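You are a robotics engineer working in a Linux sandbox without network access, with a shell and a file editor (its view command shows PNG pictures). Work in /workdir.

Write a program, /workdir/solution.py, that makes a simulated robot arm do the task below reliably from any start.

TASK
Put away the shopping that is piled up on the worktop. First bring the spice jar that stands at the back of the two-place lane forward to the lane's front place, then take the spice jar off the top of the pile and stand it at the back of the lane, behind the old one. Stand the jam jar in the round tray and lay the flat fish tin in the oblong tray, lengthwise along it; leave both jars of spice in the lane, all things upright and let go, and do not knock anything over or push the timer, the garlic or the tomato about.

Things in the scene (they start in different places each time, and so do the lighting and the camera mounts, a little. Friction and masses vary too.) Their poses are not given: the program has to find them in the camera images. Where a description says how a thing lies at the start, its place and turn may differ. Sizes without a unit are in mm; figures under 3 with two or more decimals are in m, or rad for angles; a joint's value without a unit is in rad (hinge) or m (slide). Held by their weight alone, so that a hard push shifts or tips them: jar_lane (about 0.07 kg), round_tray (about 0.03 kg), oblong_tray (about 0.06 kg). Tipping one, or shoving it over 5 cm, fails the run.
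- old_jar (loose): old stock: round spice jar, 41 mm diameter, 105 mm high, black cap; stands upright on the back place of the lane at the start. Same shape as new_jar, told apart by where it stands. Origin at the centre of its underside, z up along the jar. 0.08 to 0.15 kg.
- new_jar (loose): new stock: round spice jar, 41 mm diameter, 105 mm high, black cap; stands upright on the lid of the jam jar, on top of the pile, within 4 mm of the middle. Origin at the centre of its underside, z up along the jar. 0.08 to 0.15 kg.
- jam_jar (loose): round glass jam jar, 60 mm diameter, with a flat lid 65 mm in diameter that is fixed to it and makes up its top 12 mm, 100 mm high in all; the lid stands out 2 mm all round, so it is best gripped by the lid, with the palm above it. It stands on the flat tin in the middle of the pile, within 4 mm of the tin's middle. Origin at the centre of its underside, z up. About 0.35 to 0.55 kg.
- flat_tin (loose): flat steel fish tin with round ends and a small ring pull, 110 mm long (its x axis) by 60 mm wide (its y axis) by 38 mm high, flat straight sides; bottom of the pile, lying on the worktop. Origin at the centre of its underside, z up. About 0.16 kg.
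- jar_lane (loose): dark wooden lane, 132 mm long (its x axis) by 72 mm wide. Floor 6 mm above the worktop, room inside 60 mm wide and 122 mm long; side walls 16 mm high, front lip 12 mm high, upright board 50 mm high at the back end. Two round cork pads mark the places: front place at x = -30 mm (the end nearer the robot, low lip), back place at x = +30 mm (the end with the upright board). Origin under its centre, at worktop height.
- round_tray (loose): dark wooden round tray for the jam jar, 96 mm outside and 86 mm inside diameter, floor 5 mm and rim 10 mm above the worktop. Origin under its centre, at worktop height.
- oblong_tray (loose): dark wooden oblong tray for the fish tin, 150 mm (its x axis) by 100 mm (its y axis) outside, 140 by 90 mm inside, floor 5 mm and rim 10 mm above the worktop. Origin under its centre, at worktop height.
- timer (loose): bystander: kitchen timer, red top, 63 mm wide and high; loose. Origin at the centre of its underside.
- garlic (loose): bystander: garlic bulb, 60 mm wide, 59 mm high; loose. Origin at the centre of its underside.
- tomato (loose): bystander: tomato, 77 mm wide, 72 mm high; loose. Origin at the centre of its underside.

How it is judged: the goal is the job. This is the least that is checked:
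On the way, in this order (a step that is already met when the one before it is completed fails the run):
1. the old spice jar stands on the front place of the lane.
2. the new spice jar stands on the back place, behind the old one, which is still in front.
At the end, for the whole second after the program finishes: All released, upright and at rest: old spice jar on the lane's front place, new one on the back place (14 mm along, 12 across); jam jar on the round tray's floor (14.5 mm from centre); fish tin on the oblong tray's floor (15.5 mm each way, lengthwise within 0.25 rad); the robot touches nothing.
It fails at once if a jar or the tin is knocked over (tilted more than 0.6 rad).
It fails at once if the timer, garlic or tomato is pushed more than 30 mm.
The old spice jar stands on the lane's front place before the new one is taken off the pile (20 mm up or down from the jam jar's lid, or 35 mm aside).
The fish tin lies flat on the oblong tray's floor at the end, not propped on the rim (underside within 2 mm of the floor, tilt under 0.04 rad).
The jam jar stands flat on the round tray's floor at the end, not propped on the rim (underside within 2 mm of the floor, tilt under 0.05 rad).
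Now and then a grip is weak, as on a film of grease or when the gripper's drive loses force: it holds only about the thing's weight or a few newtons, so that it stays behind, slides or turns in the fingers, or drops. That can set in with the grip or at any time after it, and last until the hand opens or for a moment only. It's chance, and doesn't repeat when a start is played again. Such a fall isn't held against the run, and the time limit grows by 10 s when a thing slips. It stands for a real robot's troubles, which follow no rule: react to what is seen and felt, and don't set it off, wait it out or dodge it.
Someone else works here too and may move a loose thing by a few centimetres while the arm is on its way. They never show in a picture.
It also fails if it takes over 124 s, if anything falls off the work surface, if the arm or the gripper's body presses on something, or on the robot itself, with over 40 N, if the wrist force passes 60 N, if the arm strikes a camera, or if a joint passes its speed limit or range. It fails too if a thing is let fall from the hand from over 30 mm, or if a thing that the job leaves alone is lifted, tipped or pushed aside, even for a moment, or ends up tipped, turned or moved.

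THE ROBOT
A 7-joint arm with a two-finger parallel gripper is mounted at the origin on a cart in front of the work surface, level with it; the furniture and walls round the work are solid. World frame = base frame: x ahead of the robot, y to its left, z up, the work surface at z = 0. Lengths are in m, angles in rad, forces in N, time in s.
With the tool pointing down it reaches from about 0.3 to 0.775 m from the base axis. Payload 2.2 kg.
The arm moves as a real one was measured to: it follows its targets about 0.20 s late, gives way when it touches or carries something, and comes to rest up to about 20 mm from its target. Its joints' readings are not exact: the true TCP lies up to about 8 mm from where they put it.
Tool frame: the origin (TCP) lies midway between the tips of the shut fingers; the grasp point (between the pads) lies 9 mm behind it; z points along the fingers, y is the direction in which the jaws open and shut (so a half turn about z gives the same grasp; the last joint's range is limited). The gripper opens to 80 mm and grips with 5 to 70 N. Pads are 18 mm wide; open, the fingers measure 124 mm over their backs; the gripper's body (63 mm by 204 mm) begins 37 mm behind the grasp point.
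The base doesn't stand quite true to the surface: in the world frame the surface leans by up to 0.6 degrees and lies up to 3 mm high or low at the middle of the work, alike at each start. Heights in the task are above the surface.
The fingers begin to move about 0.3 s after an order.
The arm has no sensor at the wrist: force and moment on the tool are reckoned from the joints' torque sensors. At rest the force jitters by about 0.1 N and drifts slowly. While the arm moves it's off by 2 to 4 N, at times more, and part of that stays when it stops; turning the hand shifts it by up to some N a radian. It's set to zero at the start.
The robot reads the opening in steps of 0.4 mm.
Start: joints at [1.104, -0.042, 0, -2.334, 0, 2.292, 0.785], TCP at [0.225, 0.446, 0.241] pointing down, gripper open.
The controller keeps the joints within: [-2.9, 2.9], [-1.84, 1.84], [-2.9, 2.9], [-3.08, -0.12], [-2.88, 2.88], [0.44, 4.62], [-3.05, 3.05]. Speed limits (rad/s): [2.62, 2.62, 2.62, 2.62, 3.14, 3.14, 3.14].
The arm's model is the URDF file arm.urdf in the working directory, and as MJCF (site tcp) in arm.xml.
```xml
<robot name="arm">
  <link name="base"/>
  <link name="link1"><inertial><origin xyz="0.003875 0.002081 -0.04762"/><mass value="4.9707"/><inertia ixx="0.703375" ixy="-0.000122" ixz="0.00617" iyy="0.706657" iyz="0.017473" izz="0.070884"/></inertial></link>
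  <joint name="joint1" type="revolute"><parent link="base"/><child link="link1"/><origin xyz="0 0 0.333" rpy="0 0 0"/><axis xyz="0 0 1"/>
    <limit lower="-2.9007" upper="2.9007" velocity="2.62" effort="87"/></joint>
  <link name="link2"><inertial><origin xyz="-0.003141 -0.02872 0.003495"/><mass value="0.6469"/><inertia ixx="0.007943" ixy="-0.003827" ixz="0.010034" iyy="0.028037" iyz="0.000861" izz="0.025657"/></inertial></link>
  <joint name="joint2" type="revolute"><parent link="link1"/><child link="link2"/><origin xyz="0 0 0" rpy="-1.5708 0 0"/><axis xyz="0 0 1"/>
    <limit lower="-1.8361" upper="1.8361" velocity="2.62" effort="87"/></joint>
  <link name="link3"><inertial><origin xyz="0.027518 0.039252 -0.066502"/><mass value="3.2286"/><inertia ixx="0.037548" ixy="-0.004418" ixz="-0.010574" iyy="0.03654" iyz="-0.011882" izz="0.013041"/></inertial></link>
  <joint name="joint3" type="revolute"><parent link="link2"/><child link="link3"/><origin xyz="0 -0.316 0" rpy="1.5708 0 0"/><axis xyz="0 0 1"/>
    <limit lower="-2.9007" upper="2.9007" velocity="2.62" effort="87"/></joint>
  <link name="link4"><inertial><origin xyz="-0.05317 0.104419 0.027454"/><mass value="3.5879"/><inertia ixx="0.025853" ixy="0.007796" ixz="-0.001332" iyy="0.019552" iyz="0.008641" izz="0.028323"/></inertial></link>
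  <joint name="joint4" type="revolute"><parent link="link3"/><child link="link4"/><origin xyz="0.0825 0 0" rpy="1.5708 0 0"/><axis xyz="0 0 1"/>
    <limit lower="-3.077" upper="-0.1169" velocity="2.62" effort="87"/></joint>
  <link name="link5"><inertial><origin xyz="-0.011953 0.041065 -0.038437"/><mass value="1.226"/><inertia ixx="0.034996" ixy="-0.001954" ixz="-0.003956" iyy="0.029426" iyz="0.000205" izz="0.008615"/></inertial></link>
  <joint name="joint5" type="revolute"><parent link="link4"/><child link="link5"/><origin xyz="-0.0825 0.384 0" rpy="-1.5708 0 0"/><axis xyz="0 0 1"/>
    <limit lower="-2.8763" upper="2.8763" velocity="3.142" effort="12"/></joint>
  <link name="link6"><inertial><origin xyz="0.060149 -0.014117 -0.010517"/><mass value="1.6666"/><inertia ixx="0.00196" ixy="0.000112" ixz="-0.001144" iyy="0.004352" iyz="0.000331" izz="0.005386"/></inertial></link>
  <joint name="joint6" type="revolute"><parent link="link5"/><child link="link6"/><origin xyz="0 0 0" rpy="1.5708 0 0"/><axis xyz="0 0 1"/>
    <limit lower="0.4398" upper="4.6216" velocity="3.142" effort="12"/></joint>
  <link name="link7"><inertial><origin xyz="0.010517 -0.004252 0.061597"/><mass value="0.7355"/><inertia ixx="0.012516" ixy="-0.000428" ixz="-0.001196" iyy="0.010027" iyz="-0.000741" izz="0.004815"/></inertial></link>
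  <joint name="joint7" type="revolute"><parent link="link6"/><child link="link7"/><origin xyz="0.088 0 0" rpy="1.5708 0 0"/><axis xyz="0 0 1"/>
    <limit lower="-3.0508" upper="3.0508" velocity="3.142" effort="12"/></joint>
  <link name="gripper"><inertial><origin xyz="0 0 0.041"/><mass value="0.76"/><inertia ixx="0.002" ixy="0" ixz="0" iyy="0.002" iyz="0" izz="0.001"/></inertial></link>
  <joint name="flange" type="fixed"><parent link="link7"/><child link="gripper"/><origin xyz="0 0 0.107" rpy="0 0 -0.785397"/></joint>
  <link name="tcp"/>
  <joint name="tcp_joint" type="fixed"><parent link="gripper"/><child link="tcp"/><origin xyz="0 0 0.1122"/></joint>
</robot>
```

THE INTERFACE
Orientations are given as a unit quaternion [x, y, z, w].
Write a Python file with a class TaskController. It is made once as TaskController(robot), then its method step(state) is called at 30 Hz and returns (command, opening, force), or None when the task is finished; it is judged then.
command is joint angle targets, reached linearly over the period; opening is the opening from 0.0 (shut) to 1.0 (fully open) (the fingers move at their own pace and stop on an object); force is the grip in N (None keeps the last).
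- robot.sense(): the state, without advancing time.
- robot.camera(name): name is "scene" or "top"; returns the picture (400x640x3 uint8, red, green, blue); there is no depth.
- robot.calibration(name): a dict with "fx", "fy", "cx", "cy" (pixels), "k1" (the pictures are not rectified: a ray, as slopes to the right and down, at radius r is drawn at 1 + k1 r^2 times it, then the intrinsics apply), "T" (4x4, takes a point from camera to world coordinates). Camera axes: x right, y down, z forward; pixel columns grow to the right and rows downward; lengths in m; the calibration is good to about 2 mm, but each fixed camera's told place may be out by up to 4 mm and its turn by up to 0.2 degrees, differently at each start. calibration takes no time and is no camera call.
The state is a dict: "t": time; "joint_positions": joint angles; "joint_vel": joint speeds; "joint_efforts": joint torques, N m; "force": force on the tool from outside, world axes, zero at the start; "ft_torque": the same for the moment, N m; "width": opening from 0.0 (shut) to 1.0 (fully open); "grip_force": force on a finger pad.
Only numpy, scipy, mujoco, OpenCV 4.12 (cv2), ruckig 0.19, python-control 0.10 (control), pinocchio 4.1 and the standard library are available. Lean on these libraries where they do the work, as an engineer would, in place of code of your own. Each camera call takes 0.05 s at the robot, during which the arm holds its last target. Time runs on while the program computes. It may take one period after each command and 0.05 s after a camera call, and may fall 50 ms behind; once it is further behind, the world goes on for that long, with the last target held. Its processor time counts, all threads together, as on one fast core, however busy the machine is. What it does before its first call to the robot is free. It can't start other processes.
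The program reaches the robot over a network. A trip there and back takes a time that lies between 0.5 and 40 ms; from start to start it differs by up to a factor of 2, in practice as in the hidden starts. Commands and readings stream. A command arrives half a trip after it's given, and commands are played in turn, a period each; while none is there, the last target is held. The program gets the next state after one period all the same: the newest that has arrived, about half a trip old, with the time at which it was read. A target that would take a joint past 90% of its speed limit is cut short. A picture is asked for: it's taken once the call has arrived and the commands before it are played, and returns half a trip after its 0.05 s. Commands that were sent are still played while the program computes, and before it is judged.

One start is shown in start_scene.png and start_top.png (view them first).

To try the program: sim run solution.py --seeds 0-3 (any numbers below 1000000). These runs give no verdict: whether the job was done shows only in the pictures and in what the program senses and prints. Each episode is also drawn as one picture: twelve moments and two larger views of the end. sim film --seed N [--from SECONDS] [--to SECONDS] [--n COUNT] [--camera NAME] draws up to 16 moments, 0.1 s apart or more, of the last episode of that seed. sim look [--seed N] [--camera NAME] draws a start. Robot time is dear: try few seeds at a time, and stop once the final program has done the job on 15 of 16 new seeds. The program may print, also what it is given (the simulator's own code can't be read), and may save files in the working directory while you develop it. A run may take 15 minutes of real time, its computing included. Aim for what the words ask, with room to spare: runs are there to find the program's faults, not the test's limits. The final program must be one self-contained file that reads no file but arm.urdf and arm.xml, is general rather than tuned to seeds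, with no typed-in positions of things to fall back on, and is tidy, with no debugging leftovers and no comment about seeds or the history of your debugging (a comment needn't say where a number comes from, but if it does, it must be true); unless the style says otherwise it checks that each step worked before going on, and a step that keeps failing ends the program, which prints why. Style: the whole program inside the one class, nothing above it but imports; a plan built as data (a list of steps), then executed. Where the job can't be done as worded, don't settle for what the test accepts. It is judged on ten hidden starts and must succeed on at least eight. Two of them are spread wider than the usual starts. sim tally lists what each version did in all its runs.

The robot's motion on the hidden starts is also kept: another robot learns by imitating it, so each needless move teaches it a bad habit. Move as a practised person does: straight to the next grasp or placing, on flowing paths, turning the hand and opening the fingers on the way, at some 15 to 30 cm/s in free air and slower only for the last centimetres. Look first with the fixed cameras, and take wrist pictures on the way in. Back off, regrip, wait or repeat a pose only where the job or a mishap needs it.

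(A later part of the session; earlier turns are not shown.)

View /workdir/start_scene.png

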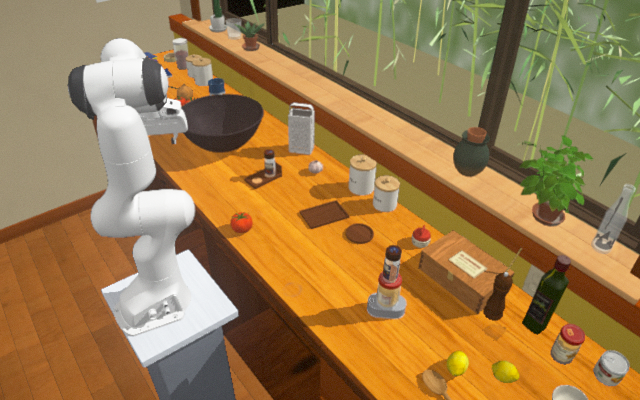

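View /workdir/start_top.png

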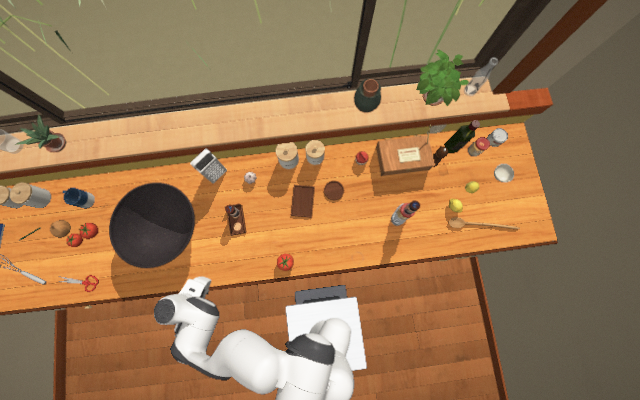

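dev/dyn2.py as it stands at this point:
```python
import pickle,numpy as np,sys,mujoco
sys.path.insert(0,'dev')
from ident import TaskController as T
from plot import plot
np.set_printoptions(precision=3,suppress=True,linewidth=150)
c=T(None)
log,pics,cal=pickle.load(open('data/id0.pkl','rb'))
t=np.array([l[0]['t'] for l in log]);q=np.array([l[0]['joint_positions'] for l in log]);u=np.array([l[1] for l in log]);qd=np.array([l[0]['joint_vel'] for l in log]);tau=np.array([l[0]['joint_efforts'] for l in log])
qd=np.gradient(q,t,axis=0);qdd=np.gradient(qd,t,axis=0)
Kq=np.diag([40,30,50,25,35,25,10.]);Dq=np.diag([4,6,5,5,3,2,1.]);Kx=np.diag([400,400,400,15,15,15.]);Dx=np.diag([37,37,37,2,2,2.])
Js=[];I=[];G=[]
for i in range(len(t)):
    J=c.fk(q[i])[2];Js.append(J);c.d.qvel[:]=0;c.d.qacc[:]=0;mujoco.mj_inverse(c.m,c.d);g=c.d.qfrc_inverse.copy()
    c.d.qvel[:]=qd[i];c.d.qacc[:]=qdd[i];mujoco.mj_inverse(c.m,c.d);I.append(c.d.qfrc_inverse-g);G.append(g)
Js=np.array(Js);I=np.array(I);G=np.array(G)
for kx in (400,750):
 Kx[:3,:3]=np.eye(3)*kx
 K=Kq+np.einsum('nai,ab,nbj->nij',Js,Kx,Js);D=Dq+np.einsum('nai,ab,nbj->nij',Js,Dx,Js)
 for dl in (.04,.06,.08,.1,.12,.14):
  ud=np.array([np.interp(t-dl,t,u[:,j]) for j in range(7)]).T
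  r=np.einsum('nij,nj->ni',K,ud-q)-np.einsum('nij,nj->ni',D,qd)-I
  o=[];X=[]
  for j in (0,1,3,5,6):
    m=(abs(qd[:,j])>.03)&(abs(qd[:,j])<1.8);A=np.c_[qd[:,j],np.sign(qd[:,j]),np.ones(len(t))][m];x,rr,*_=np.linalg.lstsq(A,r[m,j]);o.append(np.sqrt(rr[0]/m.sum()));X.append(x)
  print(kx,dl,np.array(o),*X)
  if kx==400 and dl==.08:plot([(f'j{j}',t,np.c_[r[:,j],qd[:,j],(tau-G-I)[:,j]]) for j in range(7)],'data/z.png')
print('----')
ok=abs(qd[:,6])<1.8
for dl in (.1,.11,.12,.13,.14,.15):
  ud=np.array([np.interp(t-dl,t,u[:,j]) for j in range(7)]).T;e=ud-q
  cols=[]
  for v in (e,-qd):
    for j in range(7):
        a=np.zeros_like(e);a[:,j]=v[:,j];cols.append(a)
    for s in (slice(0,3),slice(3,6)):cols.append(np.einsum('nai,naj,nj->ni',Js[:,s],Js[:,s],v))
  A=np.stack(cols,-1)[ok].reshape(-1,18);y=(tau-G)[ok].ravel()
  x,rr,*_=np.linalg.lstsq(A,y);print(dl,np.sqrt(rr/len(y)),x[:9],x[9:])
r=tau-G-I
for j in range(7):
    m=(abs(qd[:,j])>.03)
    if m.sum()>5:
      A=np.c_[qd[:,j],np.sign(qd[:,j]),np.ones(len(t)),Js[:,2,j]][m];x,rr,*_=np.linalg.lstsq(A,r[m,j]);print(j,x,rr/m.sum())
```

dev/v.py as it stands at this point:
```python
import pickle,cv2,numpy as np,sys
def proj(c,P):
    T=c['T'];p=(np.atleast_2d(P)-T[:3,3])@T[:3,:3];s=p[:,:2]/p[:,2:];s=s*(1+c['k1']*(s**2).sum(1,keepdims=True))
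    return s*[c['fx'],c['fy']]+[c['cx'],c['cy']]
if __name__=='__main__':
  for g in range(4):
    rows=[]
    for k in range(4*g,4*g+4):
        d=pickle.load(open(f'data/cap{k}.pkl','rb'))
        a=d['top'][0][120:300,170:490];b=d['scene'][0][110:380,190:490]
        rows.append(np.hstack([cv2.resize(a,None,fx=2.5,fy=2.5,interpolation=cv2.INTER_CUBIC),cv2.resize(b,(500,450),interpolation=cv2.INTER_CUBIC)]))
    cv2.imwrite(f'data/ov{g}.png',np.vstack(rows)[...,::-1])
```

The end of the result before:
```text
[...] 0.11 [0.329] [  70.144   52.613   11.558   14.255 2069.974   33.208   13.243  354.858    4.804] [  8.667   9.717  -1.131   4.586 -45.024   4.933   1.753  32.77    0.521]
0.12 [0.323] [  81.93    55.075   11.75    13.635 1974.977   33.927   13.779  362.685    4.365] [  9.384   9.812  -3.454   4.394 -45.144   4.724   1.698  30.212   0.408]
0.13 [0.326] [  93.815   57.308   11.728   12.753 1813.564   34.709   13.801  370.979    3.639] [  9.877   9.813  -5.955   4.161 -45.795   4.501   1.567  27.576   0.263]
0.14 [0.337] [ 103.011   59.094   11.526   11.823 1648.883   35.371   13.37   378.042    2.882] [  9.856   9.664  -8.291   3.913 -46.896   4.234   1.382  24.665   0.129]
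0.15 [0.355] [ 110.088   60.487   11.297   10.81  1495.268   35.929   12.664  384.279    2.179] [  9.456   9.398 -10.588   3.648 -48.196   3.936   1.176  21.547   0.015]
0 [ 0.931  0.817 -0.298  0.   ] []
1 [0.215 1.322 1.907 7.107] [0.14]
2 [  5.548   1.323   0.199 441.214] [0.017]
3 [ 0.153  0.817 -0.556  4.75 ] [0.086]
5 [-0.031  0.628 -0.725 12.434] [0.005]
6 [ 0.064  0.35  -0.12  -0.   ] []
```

```bash
cd /workdir; cat > dev/tri.py <<'E'
import pickle,cv2,numpy as np,sys
sys.path.insert(0,'dev')
from v import proj
d=pickle.load(open('data/cap10.pkl','rb'))
X,Y=np.meshgrid(np.arange(1.0,.2,-.002),np.arange(.8,-.8,-.002),indexing='ij')
def rect(n,z):
    u=proj(d['c'+n],np.c_[X.ravel(),Y.ravel(),np.full(X.size,z)]).astype(np.float32).reshape(*X.shape,2)
    im=cv2.remap(d[n][0],u,None,cv2.INTER_CUBIC)
    im[::50]=(0,0,255);im[:,::50]=(0,0,255);return im
cv2.imwrite('data/z.png',np.vstack([np.hstack([rect('top',z),rect('scene',z)]) for z in(0,.09,.13)])[...,::-1])
for k in range(16):
    d=pickle.load(open(f'data/cap{k}.pkl','rb'))
    X,Y=np.meshgrid(np.arange(.7,.35,-.004),np.arange(.4,-.4,-.004),indexing='ij')
    print(k,[np.median(rect(n,0).reshape(-1,3),0) for n in('top','scene')])
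E
python dev/tri.py
```

View /workdir/data/z.png

```text
0 [array([239., 156.,  79.]), array([237., 142.,  13.])]
1 [array([239., 160.,  82.]), array([239., 151.,  34.])]
2 [array([244., 164.,  84.]), array([240., 148.,  27.])]
3 [array([239., 160.,  83.]), array([230., 141.,  29.])]
4 [array([245., 182.,  89.]), array([248., 170.,  21.])]
5 [array([248., 188.,  94.]), array([244., 156.,  27.])]
6 [array([231., 157.,  79.]), array([246., 158.,  29.])]
7 [array([236., 154.,  78.]), array([248., 162.,  27.])]
8 [array([248., 184.,  90.]), array([248., 159.,  12.])]
9 [array([247., 173.,  87.]), array([251., 171.,  28.])]
10 [array([243., 161.,  84.]), array([232., 138.,  24.])]
11 [array([234., 152.,  78.]), array([214., 124.,  22.])]
12 [array([245., 169.,  86.]), array([227., 138.,  26.])]
13 [array([237., 158.,  82.]), array([229., 139.,  26.])]
14 [array([244., 164.,  84.]), array([225., 135.,  27.])]
15 [array([247., 187.,  94.]), array([240., 153.,  26.])]
```

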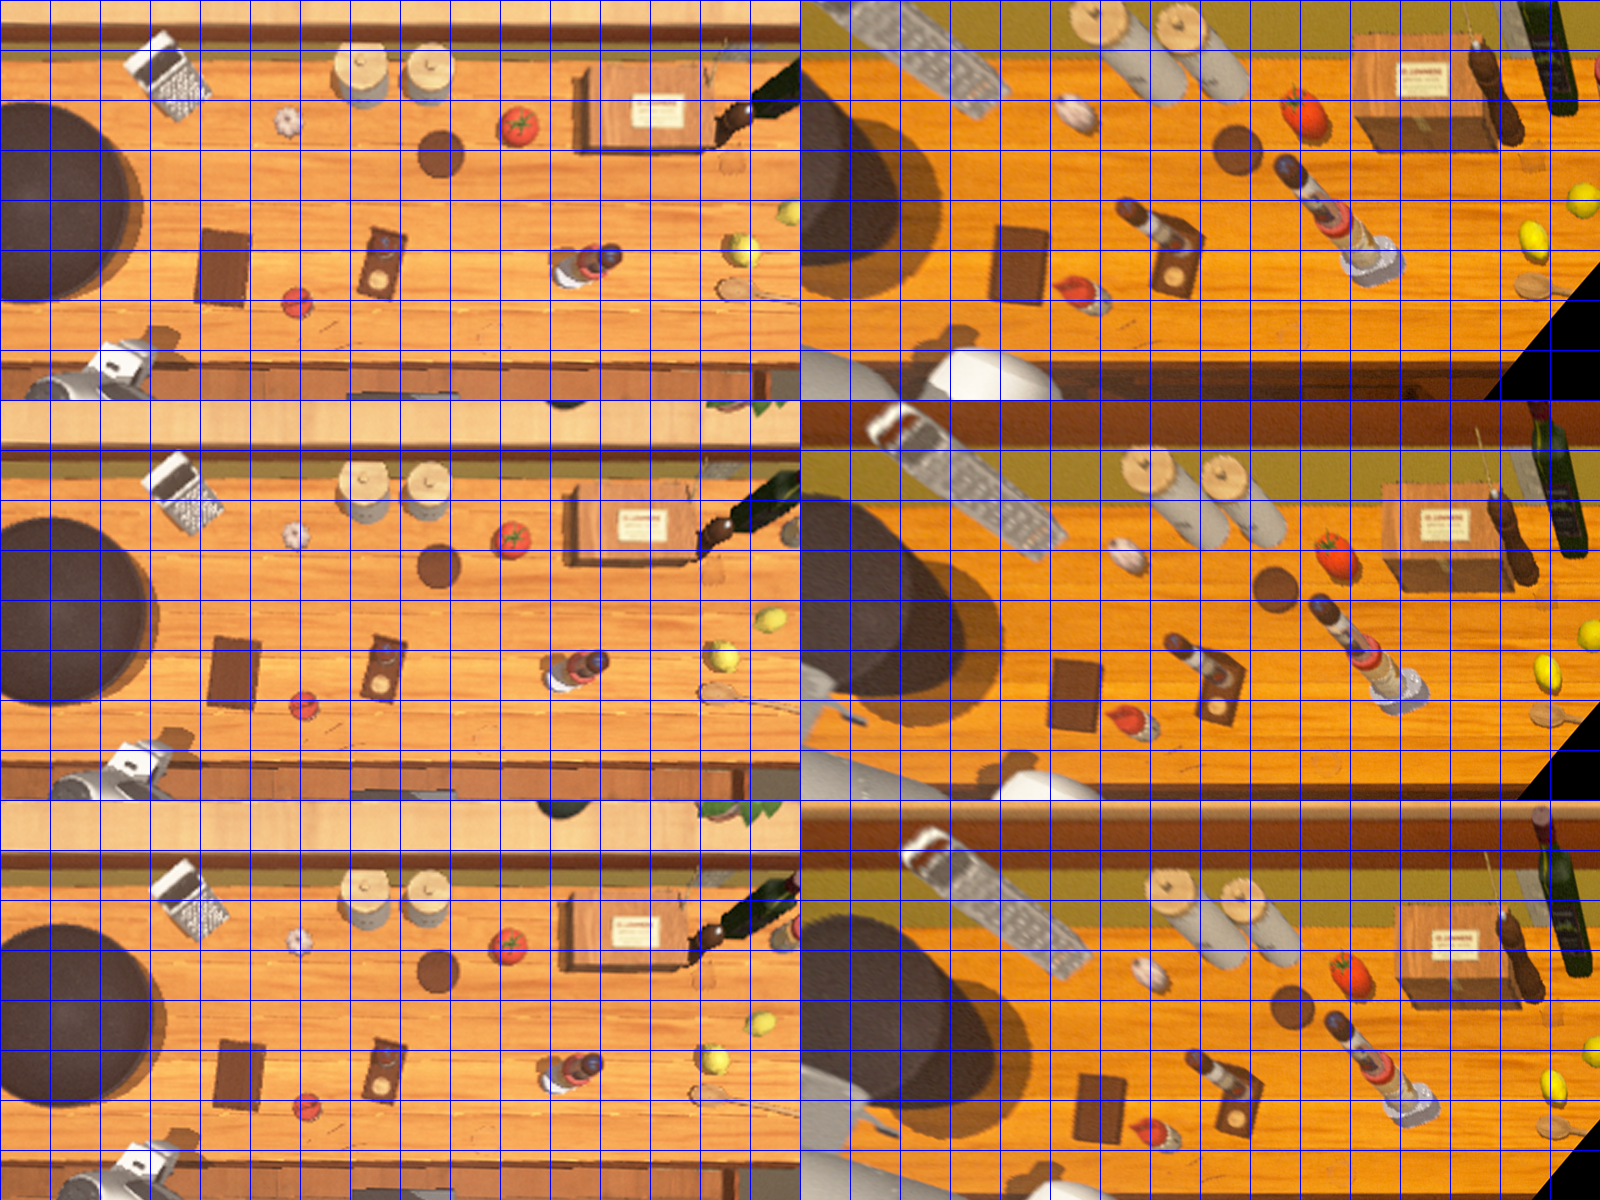

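```bash
cd /workdir; cat > dev/p_head.py <<'E'
import cv2
import mujoco
import numpy as np
from scipy.spatial.transform import Rotation


class TaskController:
    """Puts the shopping away, using two fixed cameras and the arm's own sense of touch.

    Poses are 4x4 matrices in the worktop's frame: the world frame, trued to the surface.
    The job is the list PLAN. It is carried out by generators that yield once a control period.
    """

    # A shape is a list of upright prisms with rounded corners:
    # (x, y, half length, half width, corner radius, bottom, top, colour that sets it off).
    DARK, PALE, RED, LIGHT = range(4)
    SPICE_JAR = [(0, 0, .0205, .0205, .0205, 0, .082, PALE), (0, 0, .0195, .0195, .0195, .086, .105, DARK)]
    SHAPES = {
        "old_jar": SPICE_JAR,
        "new_jar": SPICE_JAR,
        "jam_jar": [(0, 0, .030, .030, .030, 0, .088, PALE), (0, 0, .0325, .0325, .0325, .088, .100, RED)],
        "flat_tin": [(0, 0, .055, .030, .030, 0, .038, PALE)],
        "jar_lane": [(0, 0, .066, .036, .001, 0, .015, DARK), (.0635, 0, .0025, .036, .001, 0, .050, DARK),
                     (-.030, 0, .018, .018, .018, .006, .0065, LIGHT)],
        "round_tray": [(0, 0, .048, .048, .048, 0, .010, DARK)],
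        "oblong_tray": [(0, 0, .075, .050, .001, 0, .010, DARK)],
    }
    FLOORS = {"jar_lane": .006, "round_tray": .005, "oblong_tray": .005}
    ROUND = ("old_jar", "new_jar", "jam_jar", "round_tray")
    FINGERTIP = [(0, 0, .009, .006, .002, 0, .020, PALE)]
    WRIST_DISC = [(0, 0, .036, .036, .036, 0, .0005, DARK)]
    WRIST_DISC_HEIGHT = .300
    CAMERAS = ("scene", "top")
    AREA = (.26, .90, -.62, .62)
E
cat > dev/p_see.py <<'E'

    # ------------------------------------------------------------------ geometry

    @staticmethod
    def _pose(position, yaw=0.0):
        c, s = np.cos(yaw), np.sin(yaw)
        x, y, z = position
        return np.array([[c, -s, 0, x], [s, c, 0, y], [0, 0, 1, z], [0, 0, 0, 1.0]])

    @staticmethod
    def _yaw(pose):
        return np.arctan2(pose[1, 0], pose[0, 0])

    @staticmethod
    def _wrap(angle, period=np.pi):
        return (angle + period / 2) % period - period / 2

    @staticmethod
    def _twist(twist, centre):
        """The motion that turns by twist[3:] about centre and shifts by twist[:3]."""
        motion = np.eye(4)
        motion[:3, :3] = cv2.Rodrigues(np.array(twist[3:], float))[0]
        motion[:3, 3] = centre + twist[:3] - motion[:3, :3] @ centre
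        return motion

    @staticmethod
    def _twist_rows(points, slopes, centre):
        """How far each edge point moves across its edge, in pixels, per unit of twist about centre."""
        return np.hstack([slopes, np.cross(points - centre, slopes)])

    def _kinematics(self, q):
        """The hand's pose (at the TCP, z up) and its Jacobian, both in the base frame."""
        self.data.qpos[:] = q
        mujoco.mj_kinematics(self.model, self.data)
        mujoco.mj_comPos(self.model, self.data)
        jacobian = np.zeros((6, 7))
        mujoco.mj_jacSite(self.model, self.data, jacobian[:3], jacobian[3:], 0)
        pose = np.eye(4)
        pose[:3, :3] = self.data.site_xmat[0].reshape(3, 3) * [1, -1, -1]
        pose[:3, 3] = self.data.site_xpos[0]
        return pose, jacobian

    def _base(self):
        return self._twist(self.arm_error[:6], self.middle)

    def _hand(self, q):
        """The hand's pose for joint readings q, with what the cameras have taught about the arm."""
        return self._base() @ self._kinematics(q + self.arm_error[6:])[0]

    def _prism(self, part):
        """A part's rim (points, tangents, outward normals) and its bounding planes, in its own frame."""
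        if part not in self.prisms:
            x, y, a, b, r, z0, z1, _ = part
            turn = np.linspace(0, 2 * np.pi, 720, endpoint=False) + .001
            ring = np.c_[np.cos(turn), np.sin(turn)]
            dense = np.sign(ring) * [a - r, b - r] + r * ring + [x, y]
            closed = np.vstack([dense, dense[:1]])
            along = np.r_[0, np.cumsum(np.linalg.norm(np.diff(closed, axis=0), axis=1))]
            count = max(12, int(along[-1] / .005))
            at = (np.arange(count) + .5) * along[-1] / count
            rim = np.c_[np.interp(at, along, closed[:, 0]), np.interp(at, along, closed[:, 1])]
            normal = ring[np.minimum(np.searchsorted(along, at), 719)]
            sides = np.c_[np.cos(np.arange(12) * np.pi / 6), np.sin(np.arange(12) * np.pi / 6)]
            planes = np.vstack([np.c_[sides, np.zeros(12), -(dense @ sides.T).max(0)],
                                [0, 0, 1, -z1], [0, 0, -1, z0]])
            self.prisms[part] = rim, normal, dense[::10], planes
        return self.prisms[part]

    def _solids(self, shape, pose):
        """The parts of a shape as (bounding planes, colour)."""
        inverse = np.linalg.inv(pose)
        return [(self._prism(part)[3] @ inverse, part[7]) for part in shape]

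    def _arm_solids(self, q, opening):
        """Generous hulls round the arm's links, the hand's body and the two fingers (the last two)."""
        hand, base = self._hand(q), self._base()
        links = {2: (0, -.15, 0, .09, .26, .13), 3: (.04, .02, -.04, .12, .11, .12),
                 4: (-.04, .05, .01, .12, .13, .11), 5: (0, .035, -.10, .065, .10, .17),
                 6: (.04, .01, 0, .10, .08, .06), 7: (.01, .01, .055, .065, .065, .06)}
        solids = self._solids([(0, 0, .11, .11, .11, 0, .42, -1)], base)
        for link, (x, y, z, a, b, c) in links.items():
            frame = np.eye(4)
            frame[:3, :3], frame[:3, 3] = self.data.xmat[link].reshape(3, 3), self.data.xpos[link]
            solids += self._solids([(x, y, a, b, .05, z - c, z + c, -1)], base @ frame)
        solids += self._solids([(0, 0, .024, .104, .012, .044, .080, -1), (0, 0, .034, .106, .02, .070, .14, -1)], hand)
        for side in (-1, 1):
            finger = hand @ self._pose((0, side * (opening / 2 + .008), 0))
            solids += self._solids([(0, 0, .012, .011, .002, -.002, .046, -1)], finger)
        return solids

    @staticmethod
    def _ray_hits(eye, points, solids):
        """For each ray from eye through a point and each solid: whether it is hit, and where (point = 1)."""
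        planes = np.array([solid[0] for solid in solids], np.float32)
        rate = planes[..., :3] @ (points - eye).T.astype(np.float32)
        where = -(planes[..., :3] @ eye + planes[..., 3]).astype(np.float32)[..., None] / (rate + 1e-12)
        enter = np.where(rate < 0, where, -np.inf).max(1)
        return enter < np.where(rate >= 0, where, np.inf).min(1), enter

    # ------------------------------------------------------------------ pictures

    def _project(self, camera, points):
        lens = self.lenses[camera]
        local = (points - lens["T"][:3, 3]) @ lens["T"][:3, :3]
        ray = local[..., :2] / local[..., 2:]
        ray = ray * (1 + lens["k1"] * (ray ** 2).sum(-1, keepdims=True))
        return ray * [lens["fx"], lens["fy"]] + [lens["cx"], lens["cy"]]

    @staticmethod
    def _sample(image, pixels):
        return cv2.remap(image, pixels.astype(np.float32), None, cv2.INTER_LINEAR, borderMode=cv2.BORDER_REPLICATE)

    def _grid(self, step, z):
        x, y = np.meshgrid(np.arange(*self.AREA[:2], step), np.arange(*self.AREA[2:], step), indexing="ij")
        return np.dstack([x, y, np.full_like(x, z)])

    def _view(self, camera, picture, q, opening):
        """A picture as maps of how dark, pale, red and light it is. Pale and red are blind to shadows."""
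        wood = np.median(self._sample(picture, self._project(camera, self._grid(.03, 0))).reshape(-1, 3), axis=0)
        red, green, blue = cv2.split(picture.astype(np.float32))
        total = red + green + 40
        light = cv2.log(total) - float(np.log(wood[0] + wood[1] + 40))
        pale = 3.5 * (blue - float(wood[2] / wood[0]) * red) / (total + blue)
        ruddy = 2 * (red - float(wood[0] / wood[1]) * green) / total
        return {"camera": camera, "maps": np.vstack([-light, pale, ruddy, light]), "rows": len(picture),
                "q": q, "opening": opening, "arm": self._arm_solids(q, opening)}

    def _outline(self, view, shape, pose, others):
        """The points of a shape's outline that show in a view, given the other solids in the scene."""
        camera = view["camera"]
        eye = self.lenses[camera]["T"][:3, 3]
        local_eye = (eye - pose[:3, 3]) @ pose[:3, :3]
        rows = []
        for index, part in enumerate(shape):
            rim, normal, dense, _ = self._prism(part)
            z0, z1 = part[5:7]
            facing = ((local_eye[:2] - rim) * normal).sum(1) > 0
            heights = np.where(facing == (local_eye[2] > z1), z0, z1)
            flat = np.zeros(len(rim))
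            rows.append(np.c_[rim, heights, -normal[:, 1], normal[:, 0], flat, normal, flat, flat + index])
            ahead = np.array(part[:2]) - local_eye[:2]
            if z1 - z0 > .008 and np.hypot(*ahead) > 2 * max(part[2:4]):
                left = np.array([-ahead[1], ahead[0]]) / np.hypot(*ahead)
                for side in (left, -left):
                    x, y = dense[np.argmax(dense @ side)]
                    rows.append([(x, y, z, 0, 0, 1, *side, 0, index) for z in np.arange(z0 + .003, z1 - .002, .005)])
        rows = np.vstack(rows)
        points = rows[:, :3] @ pose[:3, :3].T + pose[:3, 3]
        tangents, outward = rows[:, 3:6] @ pose[:3, :3].T, rows[:, 6:9] @ pose[:3, :3].T
        index = rows[:, 9].astype(int)
        colour = np.array([part[7] for part in shape])[index]

        pixels = self._project(camera, points)
        motion = (self._project(camera, points + .001 * np.eye(3)[:, None]) - pixels).transpose(1, 2, 0) / .001
        along = np.einsum("nij,nj->ni", motion, tangents)
        length = np.linalg.norm(along, axis=1)
        normal = np.c_[along[:, 1], -along[:, 0]] / (length[:, None] + 1e-9)
        slopes = np.einsum("ni,nij->nj", normal, motion)
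        sign = np.sign((slopes * outward).sum(1))[:, None]
        normal, slopes = normal * sign, slopes * sign

        # An edge is of no use if something hides it or if the same colour goes on beyond it.
        solids = self._solids(shape, pose) + others
        beyond = points + 1.2 * slopes / ((slopes ** 2).sum(1, keepdims=True) + 1e-9)
        hit, enter = self._ray_hits(eye, np.vstack([points, beyond]), solids)
        count = len(points)
        foreign = np.arange(len(solids))[:, None] != index
        front = hit & (enter < .999)
        hidden = (front[:, :count] | front[:, count:]) & foreign
        hidden[:len(shape), colour == self.LIGHT] = False
        alike = hit[:, count:] & foreign & (np.array([solid[1] for solid in solids])[:, None] == colour)
        keep = ~(hidden | alike).any(0) & (pixels > 4).all(1) & (pixels < [636, view["rows"] - 4]).all(1)
        pixels = pixels + np.outer(colour, [0, view["rows"]])
        return {"points": points[keep], "pixels": pixels[keep], "normal": normal[keep], "motion": motion[keep],
                "slopes": slopes[keep], "length": np.minimum(length[keep] * .005, 1.5), "colour": colour[keep]}

    def _contrast(self, view, outline, shifts):
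        """For each shift of the thing, how many pixels of its outline the picture bears out."""
        if not len(outline["points"]):
            return np.zeros(len(shifts))
        pixels = outline["pixels"][:, None] + shifts @ outline["motion"].transpose(0, 2, 1)
        step = 1.1 * outline["normal"][:, None]
        drop = np.maximum(self._sample(view["maps"], pixels - step) - self._sample(view["maps"], pixels + step), 0)
        return outline["length"] @ (drop ** 2 / (drop ** 2 + .03))

    def _edges(self, view, outline, reach):
        """How far outside each outline point the edge is in the picture (pixels), and what that is worth."""
        if not len(outline["points"]):
            return np.zeros(0), np.zeros(0)
        offsets = np.arange(-4, 4.1, .5)
        profile = self._sample(view["maps"], outline["pixels"][:, None] + offsets[:, None] * outline["normal"][:, None])
        drop, offsets = profile[:, :-2] - profile[:, 2:], offsets[1:-1]
        peaks = (drop[:, 1:-1] >= drop[:, :-2]) & (drop[:, 1:-1] > drop[:, 2:])
        merit = peaks * drop[:, 1:-1] * np.exp(-.5 * (offsets[1:-1] / reach) ** 2)
        best, rows = merit.argmax(1) + 1, np.arange(len(drop))
        before, peak, after = drop[rows, best - 1], drop[rows, best], drop[rows, best + 1]
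        miss = offsets[best] + .25 * (after - before) / np.maximum(2 * peak - before - after, 1e-6)
        weight = (merit.max(1) > 0) * np.clip((peak - .05) / .15, 0, 1) * outline["length"]
        miss = np.clip(miss, -4, 4)
        return miss, weight / (1 + (miss / (.5 * reach)) ** 2) / self.EDGE_NOISE ** 2

    # ------------------------------------------------------------------ finding things

    def _others(self, view, names):
        """Whatever may hide the named things in a view."""
        solids = list(view["arm"])
        for name, pose in self.poses.items():
            if name not in names:
                shape = self.SHAPES[name]
                if name in self.FLOORS:
                    shape = [shape[0][:6] + (self.FLOORS[name], self.DARK)] + shape[1:2]
                solids += self._solids(shape, pose)
        return solids

    def _group_outlines(self, view, poses):
        others = self._others(view, poses)
        for name, pose in poses.items():
            mates = [s for n, p in poses.items() if n != name and n not in self.FLOORS
                     for s in self._solids(self.SHAPES[n], p)]
            yield self._outline(view, self.SHAPES[name], pose, others + mates)

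    def _match(self, views, poses, shifts=np.zeros((1, 3))):
        """For things shifted together: the outline borne out for each shift, and the outline on show."""
        found, shown = np.zeros(len(shifts)), 0.0
        for view in views:
            for outline in self._group_outlines(view, poses):
                found += self._contrast(view, outline, shifts)
                shown += outline["length"].sum()
        return found, shown

    def _search(self, views, poses, span, turns=(0,)):
        """The best match of things moved together by up to span and turned by one of turns."""
        steps = np.arange(-span, span + 1e-6, .004)
        shifts = np.array([(x, y, 0) for x in steps for y in steps])
        centre = next(iter(poses.values()))[:3, 3]
        best = -1.0, poses
        for turn in turns:
            turned = {n: self._twist(np.array([0, 0, 0, 0, 0, turn]), centre) @ p for n, p in poses.items()}
            found, shown = self._match(views, turned, shifts)
            score = found.max() / (shown + 10)
            if score > best[0]:
                best = score, {n: self._pose(shifts[found.argmax()]) @ p for n, p in turned.items()}
        return best

    def _fit(self, views, name, pose, spread, reaches=(2.0, 1.2, 1.0)):
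        """Draws a thing's outline onto the edges in the views. spread is the doubt in each of its twists."""
        others = [self._others(view, [name]) for view in views]
        spread, total = np.asarray(spread, float), np.zeros(6)
        for reach in reaches:
            normal, gradient = np.eye(6), -total
            for view, solids in zip(views, others):
                outline = self._outline(view, self.SHAPES[name], pose, solids)
                miss, weight = self._edges(view, outline, reach)
                miss = miss - self.swell[view["camera"]][outline["colour"]]
                rows = self._twist_rows(outline["points"], outline["slopes"], pose[:3, 3]) * spread
                normal, gradient = normal + rows.T * weight @ rows, gradient + rows.T @ (weight * miss)
            change = np.linalg.solve(normal, gradient)
            total = total + change
            pose = self._twist(change * spread, pose[:3, 3]) @ pose
        return pose

    def _slide(self, name, doubt):
        """The spread of a thing that can only slide and turn on what it stands on."""
        return [doubt, doubt, 0, 0, 0, 0 if name in self.ROUND else 20 * doubt]

    def _plan_view(self, view, colour, z):
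        pixels = self._project(view["camera"], self._grid(self.CELL, z))
        return self._sample(view["maps"][colour * view["rows"]:(colour + 1) * view["rows"]], pixels)

    def _peaks(self, score, count):
        """The highest peaks of a map over the grid that lie within the arm's reach, as (cell, point)."""
        grid = self._grid(self.CELL, 0)
        radius = np.hypot(grid[..., 0], grid[..., 1])
        is_peak = (score >= cv2.dilate(score, np.ones((13, 13)))) & (radius > .33) & (radius < .82)
        cells = np.argwhere(is_peak)[np.argsort(-score[is_peak])[:count]]
        return [(tuple(cell), grid[tuple(cell)]) for cell in cells]

    def _holder_guesses(self, view, name):
        """Likely poses of the lane or a tray, from its dark footprint as seen from above."""
        dark = np.clip(self._plan_view(view, self.DARK, .01), 0, .8)
        _, _, a, b, r = self.SHAPES[name][0][:5]
        x, y = np.meshgrid(*[np.arange(-26, 27) * self.CELL] * 2, indexing="ij")
        yaws = [0.0] if name in self.ROUND else np.arange(-8, 8) * np.pi / 16
        scores = []
        for yaw in yaws:
            u, v = x * np.cos(yaw) + y * np.sin(yaw), y * np.cos(yaw) - x * np.sin(yaw)
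            out = np.hypot(np.maximum(abs(u) - a + r, 0), np.maximum(abs(v) - b + r, 0)) - r
            inside, around = out <= 0, (out > .003) & (out < .018)
            if name == "jar_lane":
                pad = np.hypot(u + .030, v)
                kernel = .3 * (pad < .014) / (pad < .014).sum() + .7 * around / around.sum()
                inside &= pad > .02
            else:
                kernel = around / around.sum()
            scores.append(cv2.filter2D(dark, -1, inside / inside.sum() - kernel))
        return [self._pose(point, yaws[np.argmax([score[cell] for score in scores])])
                for cell, point in self._peaks(np.max(scores, axis=0), 4)]

    def _pile_guesses(self, views):
        """Likely places of the pile: where both cameras see red at the lid's height and dark at the cap's."""
        red = [cv2.blur(np.clip(self._plan_view(view, self.RED, .134), 0, .6), (15, 15)) for view in views]
        dark = [cv2.blur(np.clip(self._plan_view(view, self.DARK, .238), 0, .9), (9, 9)) for view in views]
        return [point for _, point in self._peaks(red[0] * red[1] * dark[0] * dark[1], 3)]

    def _survey(self, views):
        """Finds everything from scratch. Returns the names of the things that were not found."""
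        self.poses, scores = {}, {}
        trials = [self._search(views, {"jam_jar": self._pose(p + [0, 0, .038]), "new_jar": self._pose(p + [0, 0, .138])},
                               .02) for p in self._pile_guesses(views)]
        scores["jam_jar"], found = max(trials, key=lambda trial: trial[0])
        self.poses.update(found)
        tin = self._pose(found["jam_jar"][:3, 3] * [1, 1, 0])
        scores["flat_tin"], found = self._search(views, {"flat_tin": tin}, .008, np.arange(16) * np.pi / 16)
        self.poses.update(found)
        for name in ("oblong_tray", "jar_lane", "round_tray"):
            trials = [(0.0, {})]
            for pose in self._holder_guesses(views[1], name):
                if all(np.hypot(*(pose - other)[:2, 3]) > .06 for other in self.poses.values()):
                    group = {name: pose}
                    if name == "jar_lane":
                        group["old_jar"] = pose @ self._pose((.030, 0, .006))
                    trials.append(self._search(views, group, .012, (0,) if name in self.ROUND else (-.1, 0, .1)))
            scores[name], found = max(trials, key=lambda trial: trial[0])
            self.poses.update(found)
        self.scores = scores
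        missing = [name for name, score in scores.items() if score < .35]
        if not missing:
            self._true_cameras(views)
        return missing

    def _true_cameras(self, views):
        """Adjusts the things, the cameras and the lean of the worktop together until both views agree."""
        names = list(self.poses)
        spread = np.concatenate([[0, 0, .002, .006, .006, 0]] + [[.0025] * 3 + [.002] * 3 + [.3] * 4] * 2
                                + [self._slide(name, .02) for name in names])
        total = np.zeros(len(spread))
        told = {camera: self.lenses[camera]["T"] for camera in self.CAMERAS}
        for reach in (2.5, 2.0, 1.2, 1.0, 1.0):
            normal, gradient = np.eye(len(spread)), -total
            for k, view in enumerate(views):
                camera, own = view["camera"], 6 + 10 * k
                for i, name in enumerate(names):
                    outline = self._outline(view, self.SHAPES[name], self.poses[name], self._others(view, [name]))
                    miss, weight = self._edges(view, outline, reach)
                    points, slopes = outline["points"], outline["slopes"]
                    rows = np.zeros((len(miss), len(spread)))
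                    rows[:, :6] = -self._twist_rows(points, slopes, self.middle)
                    rows[:, own:own + 6] = -self._twist_rows(points, slopes, told[camera][:3, 3])
                    rows[:, own + 6:own + 10] = np.eye(4)[outline["colour"]]
                    rows[:, 26 + 6 * i:32 + 6 * i] = self._twist_rows(points, slopes, self.poses[name][:3, 3])
                    rows *= spread
                    normal += rows.T * weight @ rows
                    gradient = gradient + rows.T @ (weight * (miss - self.swell[camera][outline["colour"]]))
            change = np.linalg.solve(normal, gradient)
            total += change
            self.arm_error[:6] = (total * spread)[:6]
            for k, camera in enumerate(self.CAMERAS):
                own = (total * spread)[6 + 10 * k:16 + 10 * k]
                self.lenses[camera]["T"] = self._base() @ self._twist(own[:6], told[camera][:3, 3]) @ told[camera]
                self.swell[camera] = own[6:]
            for i, name in enumerate(names):
                twist = (change * spread)[26 + 6 * i:32 + 6 * i]
                self.poses[name] = self._twist(twist, self.poses[name][:3, 3]) @ self.poses[name]
        self.ba = total * spread
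E
cat > dev/pt.py <<'E'
import pickle,sys,time,copy,numpy as np,cv2
np.set_printoptions(precision=2,suppress=True,linewidth=190)
src=open('dev/p_head.py').read()+'''    CELL=.004
    EDGE_NOISE=.7
    def __init__(self,cal):
        self.model=mujoco.MjModel.from_xml_path("arm.xml");self.data=mujoco.MjData(self.model);self.prisms={};self.middle=np.array([.55,0,0]);self.arm_error=np.zeros(13)
        self.lenses=copy.deepcopy(cal);self.swell={c:np.zeros(4) for c in cal};self.poses={}
'''+open('dev/p_see.py').read()
exec(src)
def draw(c,view,img,names,S=6,box=(36,30),centre=None,extra=[]):
    u=c._project(view['camera'],centre).round().astype(int);x0,y0=u[0]-box[1],u[1]-box[0]
    pad=cv2.copyMakeBorder(img,100,100,100,100,0)
    im=cv2.resize(pad[y0+100:y0+100+2*box[0],x0+100:x0+100+2*box[1]],None,fx=S,fy=S,interpolation=cv2.INTER_CUBIC)
    for o in [c._outline(view,c.SHAPES[n],c.poses[n],c._others(view,[n])) for n in names]+extra:
        for p in o['pixels']:
            p=(np.array([p[0]-x0,p[1]%400-y0])+.5)*S-.5;cv2.circle(im,tuple(p.round().astype(int)),1,(0,255,0),-1)
    return im
if __name__=='__main__':
  rows=[];B=[]
  for k in range(16):
    d=pickle.load(open(f'data/cap{k}.pkl','rb'));c=TaskController({n:d['c'+n] for n in('scene','top')})
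    t=time.process_time();V=[c._view(n,d[n][0],d['s']['joint_positions'],.08) for n in c.CAMERAS];t1=time.process_time()
    m=c._survey(V);print(k,m,round(t1-t,3),round(time.process_time()-t,2),np.array(list(c.scores.values())),*[np.r_[c.poses[n][:2,3],c._yaw(c.poses[n])] for n in('flat_tin','jar_lane','round_tray','oblong_tray')])
    print('    stack',(c.poses['jam_jar']-c.poses['flat_tin'])[:2,3]*1e3,(c.poses['new_jar']-c.poses['jam_jar'])[:2,3]*1e3,(np.linalg.inv(c.poses['jar_lane'])@c.poses['old_jar'])[:2,3]*1e3)
    B.append(c.ba[:26])
    rows.append(np.hstack([draw(c,v,d[v['camera']][0],list(c.poses),S=5,box=(44,25),centre=c.poses[n][:3,3]+[0,0,h]) for n,h in(('jam_jar',.08),('jar_lane',.03),('round_tray',0),('oblong_tray',0)) for v in V]))
  print(np.mean(B,0)*1e3,np.std(B,0)*1e3,sep='\n')
  for g in range(4):cv2.imwrite(f'data/ov{g}.png',np.vstack(rows[4*g:4*g+4])[...,::-1])
E
OMP_NUM_THREADS=1 python dev/pt.py
```

View /workdir/data/ov0.png

```text
0 [] 0.083 0.84 [0.56 0.82 0.87 0.8  0.83] [ 0.61 -0.23  2.54] [0.56 0.32 0.32] [ 0.69 -0.08  0.  ] [0.64 0.2  0.03]
    stack [1.54 0.13] [-3.32  0.17] [30.84 -1.65]
1 [] 0.048 0.92 [0.62 0.84 0.85 0.74 0.87] [ 0.52 -0.1   0.95] [ 0.66  0.08 -0.35] [0.41 0.37 0.  ] [ 0.45 -0.4  -0.35]
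    stack [0.12 1.7 ] [-1.17 -0.77] [35.62  6.27]
2 [] 0.016 0.77 [0.56 0.77 0.85 0.78 0.85] [0.4  0.27 1.19] [ 0.62  0.12 -0.28] [ 0.61 -0.06  0.  ] [ 0.55 -0.26 -0.25]
    stack [-1.36  2.14] [ 0.2  -4.72] [31.3  5.4]
3 [] 0.062 0.84 [0.59 0.84 0.88 0.8  0.86] [0.39 0.27 1.81] [0.52 0.03 0.06] [ 0.66 -0.15  0.  ] [ 0.59 -0.32  0.01]
    stack [-0.13  0.27] [-1.43 -0.78] [29.98  3.27]
4 [] 0.099 0.81 [0.53 0.86 0.88 0.8  0.86] [ 0.7  -0.06  1.79] [ 0.49 -0.2  -0.15] [0.52 0.05 0.  ] [ 0.57  0.42 -0.19]
    stack [-1.54 -1.44] [-4.16  0.  ] [28.72  2.36]
5 [] 0.022 0.92 [0.59 0.85 0.85 0.8  0.84] [0.54 0.08 2.8 ] [ 0.58  0.25 -0.3 ] [ 0.69 -0.09  0.  ] [ 0.51 -0.32 -0.02]
    stack [ 0.65 -0.71] [-1.64 -3.19] [31.2  5.9]
6 [] 0.06 0.68 [0.53 0.84 0.82 0.74 0.82] [0.52 0.41 1.58] [ 0.57 -0.09 -0.09] [0.55 0.05 0.  ] [ 0.49 -0.25  0.25]
    stack [-0.11 -1.73] [ 0.15 -3.6 ] [27.63  2.39]
7 [] 0.113 0.92 [0.63 0.8  0.81 0.76 0.82] [ 0.54 -0.31  0.94] [ 0.61 -0.08 -0.2 ] [0.52 0.1  0.  ] [ 0.54  0.3  -0.15]
    stack [-1.39  1.92] [-3.29 -2.08] [30.24  3.09]
8 [] 0.119 0.85 [0.54 0.84 0.83 0.79 0.83] [0.45 0.37 3.02] [ 0.59 -0.1   0.2 ] [0.5  0.05 0.  ] [ 0.42 -0.32 -0.17]
    stack [0.57 1.09] [-1.32 -0.98] [30.   -0.76]
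9 [] 0.351 1.16 [0.57 0.81 0.86 0.76 0.84] [ 0.67 -0.09  0.95] [0.44 0.41 0.19] [0.65 0.08 0.  ] [ 0.4  -0.43 -0.31]
    stack [-1.53  0.01] [-4.28 -1.46] [34.89  2.73]
10 [] 0.014 0.91 [0.58 0.83 0.86 0.76 0.82] [ 0.46 -0.36  1.94] [ 0.47  0.04 -0.25] [ 0.69 -0.08  0.  ] [ 0.47  0.36 -0.11]
    stack [0.96 2.63] [-3.01  0.33] [28.71 -0.29]
11 [] 0.14 0.97 [0.63 0.86 0.89 0.79 0.84] [ 0.53 -0.44  1.6 ] [ 0.63 -0.05 -0.32] [0.4  0.41 0.  ] [0.44 0.03 0.01]
    stack [1.61 2.43] [-0.45 -0.78] [30.33  2.56]
12 [] 0.016 0.87 [0.56 0.79 0.78 0.79 0.75] [0.49 0.16 1.28] [ 0.55  0.02 -0.22] [0.46 0.34 0.  ] [ 0.5  -0.3   0.03]
    stack [-0.04 -3.12] [-0.63 -3.51] [32.24  3.6 ]
13 [] 0.017 0.77 [0.66 0.85 0.84 0.78 0.84] [ 0.46 -0.45  2.04] [ 0.47  0.39 -0.16] [0.41 0.13 0.  ] [ 0.57 -0.06  0.22]
    stack [ 1.03 -1.88] [1.01 0.93] [27.64  1.6 ]
14 [] 0.018 0.98 [0.6  0.84 0.88 0.82 0.85] [ 0.47 -0.42  1.6 ] [0.65 0.11 0.26] [ 0.69 -0.16  0.  ] [ 0.47  0.35 -0.3 ]
    stack [0.76 2.9 ] [-1.39 -0.08] [27.86  2.43]
15 [] 0.018 0.95 [0.57 0.84 0.78 0.77 0.83] [ 0.48 -0.41  1.98] [ 0.5   0.15 -0.31] [0.39 0.41 0.  ] [ 0.6  -0.01  0.24]
    stack [-2.07 -0.53] [ 1.33 -0.78] [29.96  0.52]
[   0.      0.      1.46    0.78   -0.44    0.     -0.17    0.05    0.8     0.09   -0.04   -0.51 -299.82  159.03 -310.5   234.57   -0.     -0.16    1.48    0.41   -0.53    0.62 -107.62
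   51.39  -84.97  163.67]
[ 0.    0.    0.42  1.82  2.24  0.    0.51  0.52  0.74  0.69  0.68  1.13 76.66 49.82 70.34 69.34  0.58  0.53  0.69  0.61  0.82  1.12 42.36 47.85 42.84 54.32]
```

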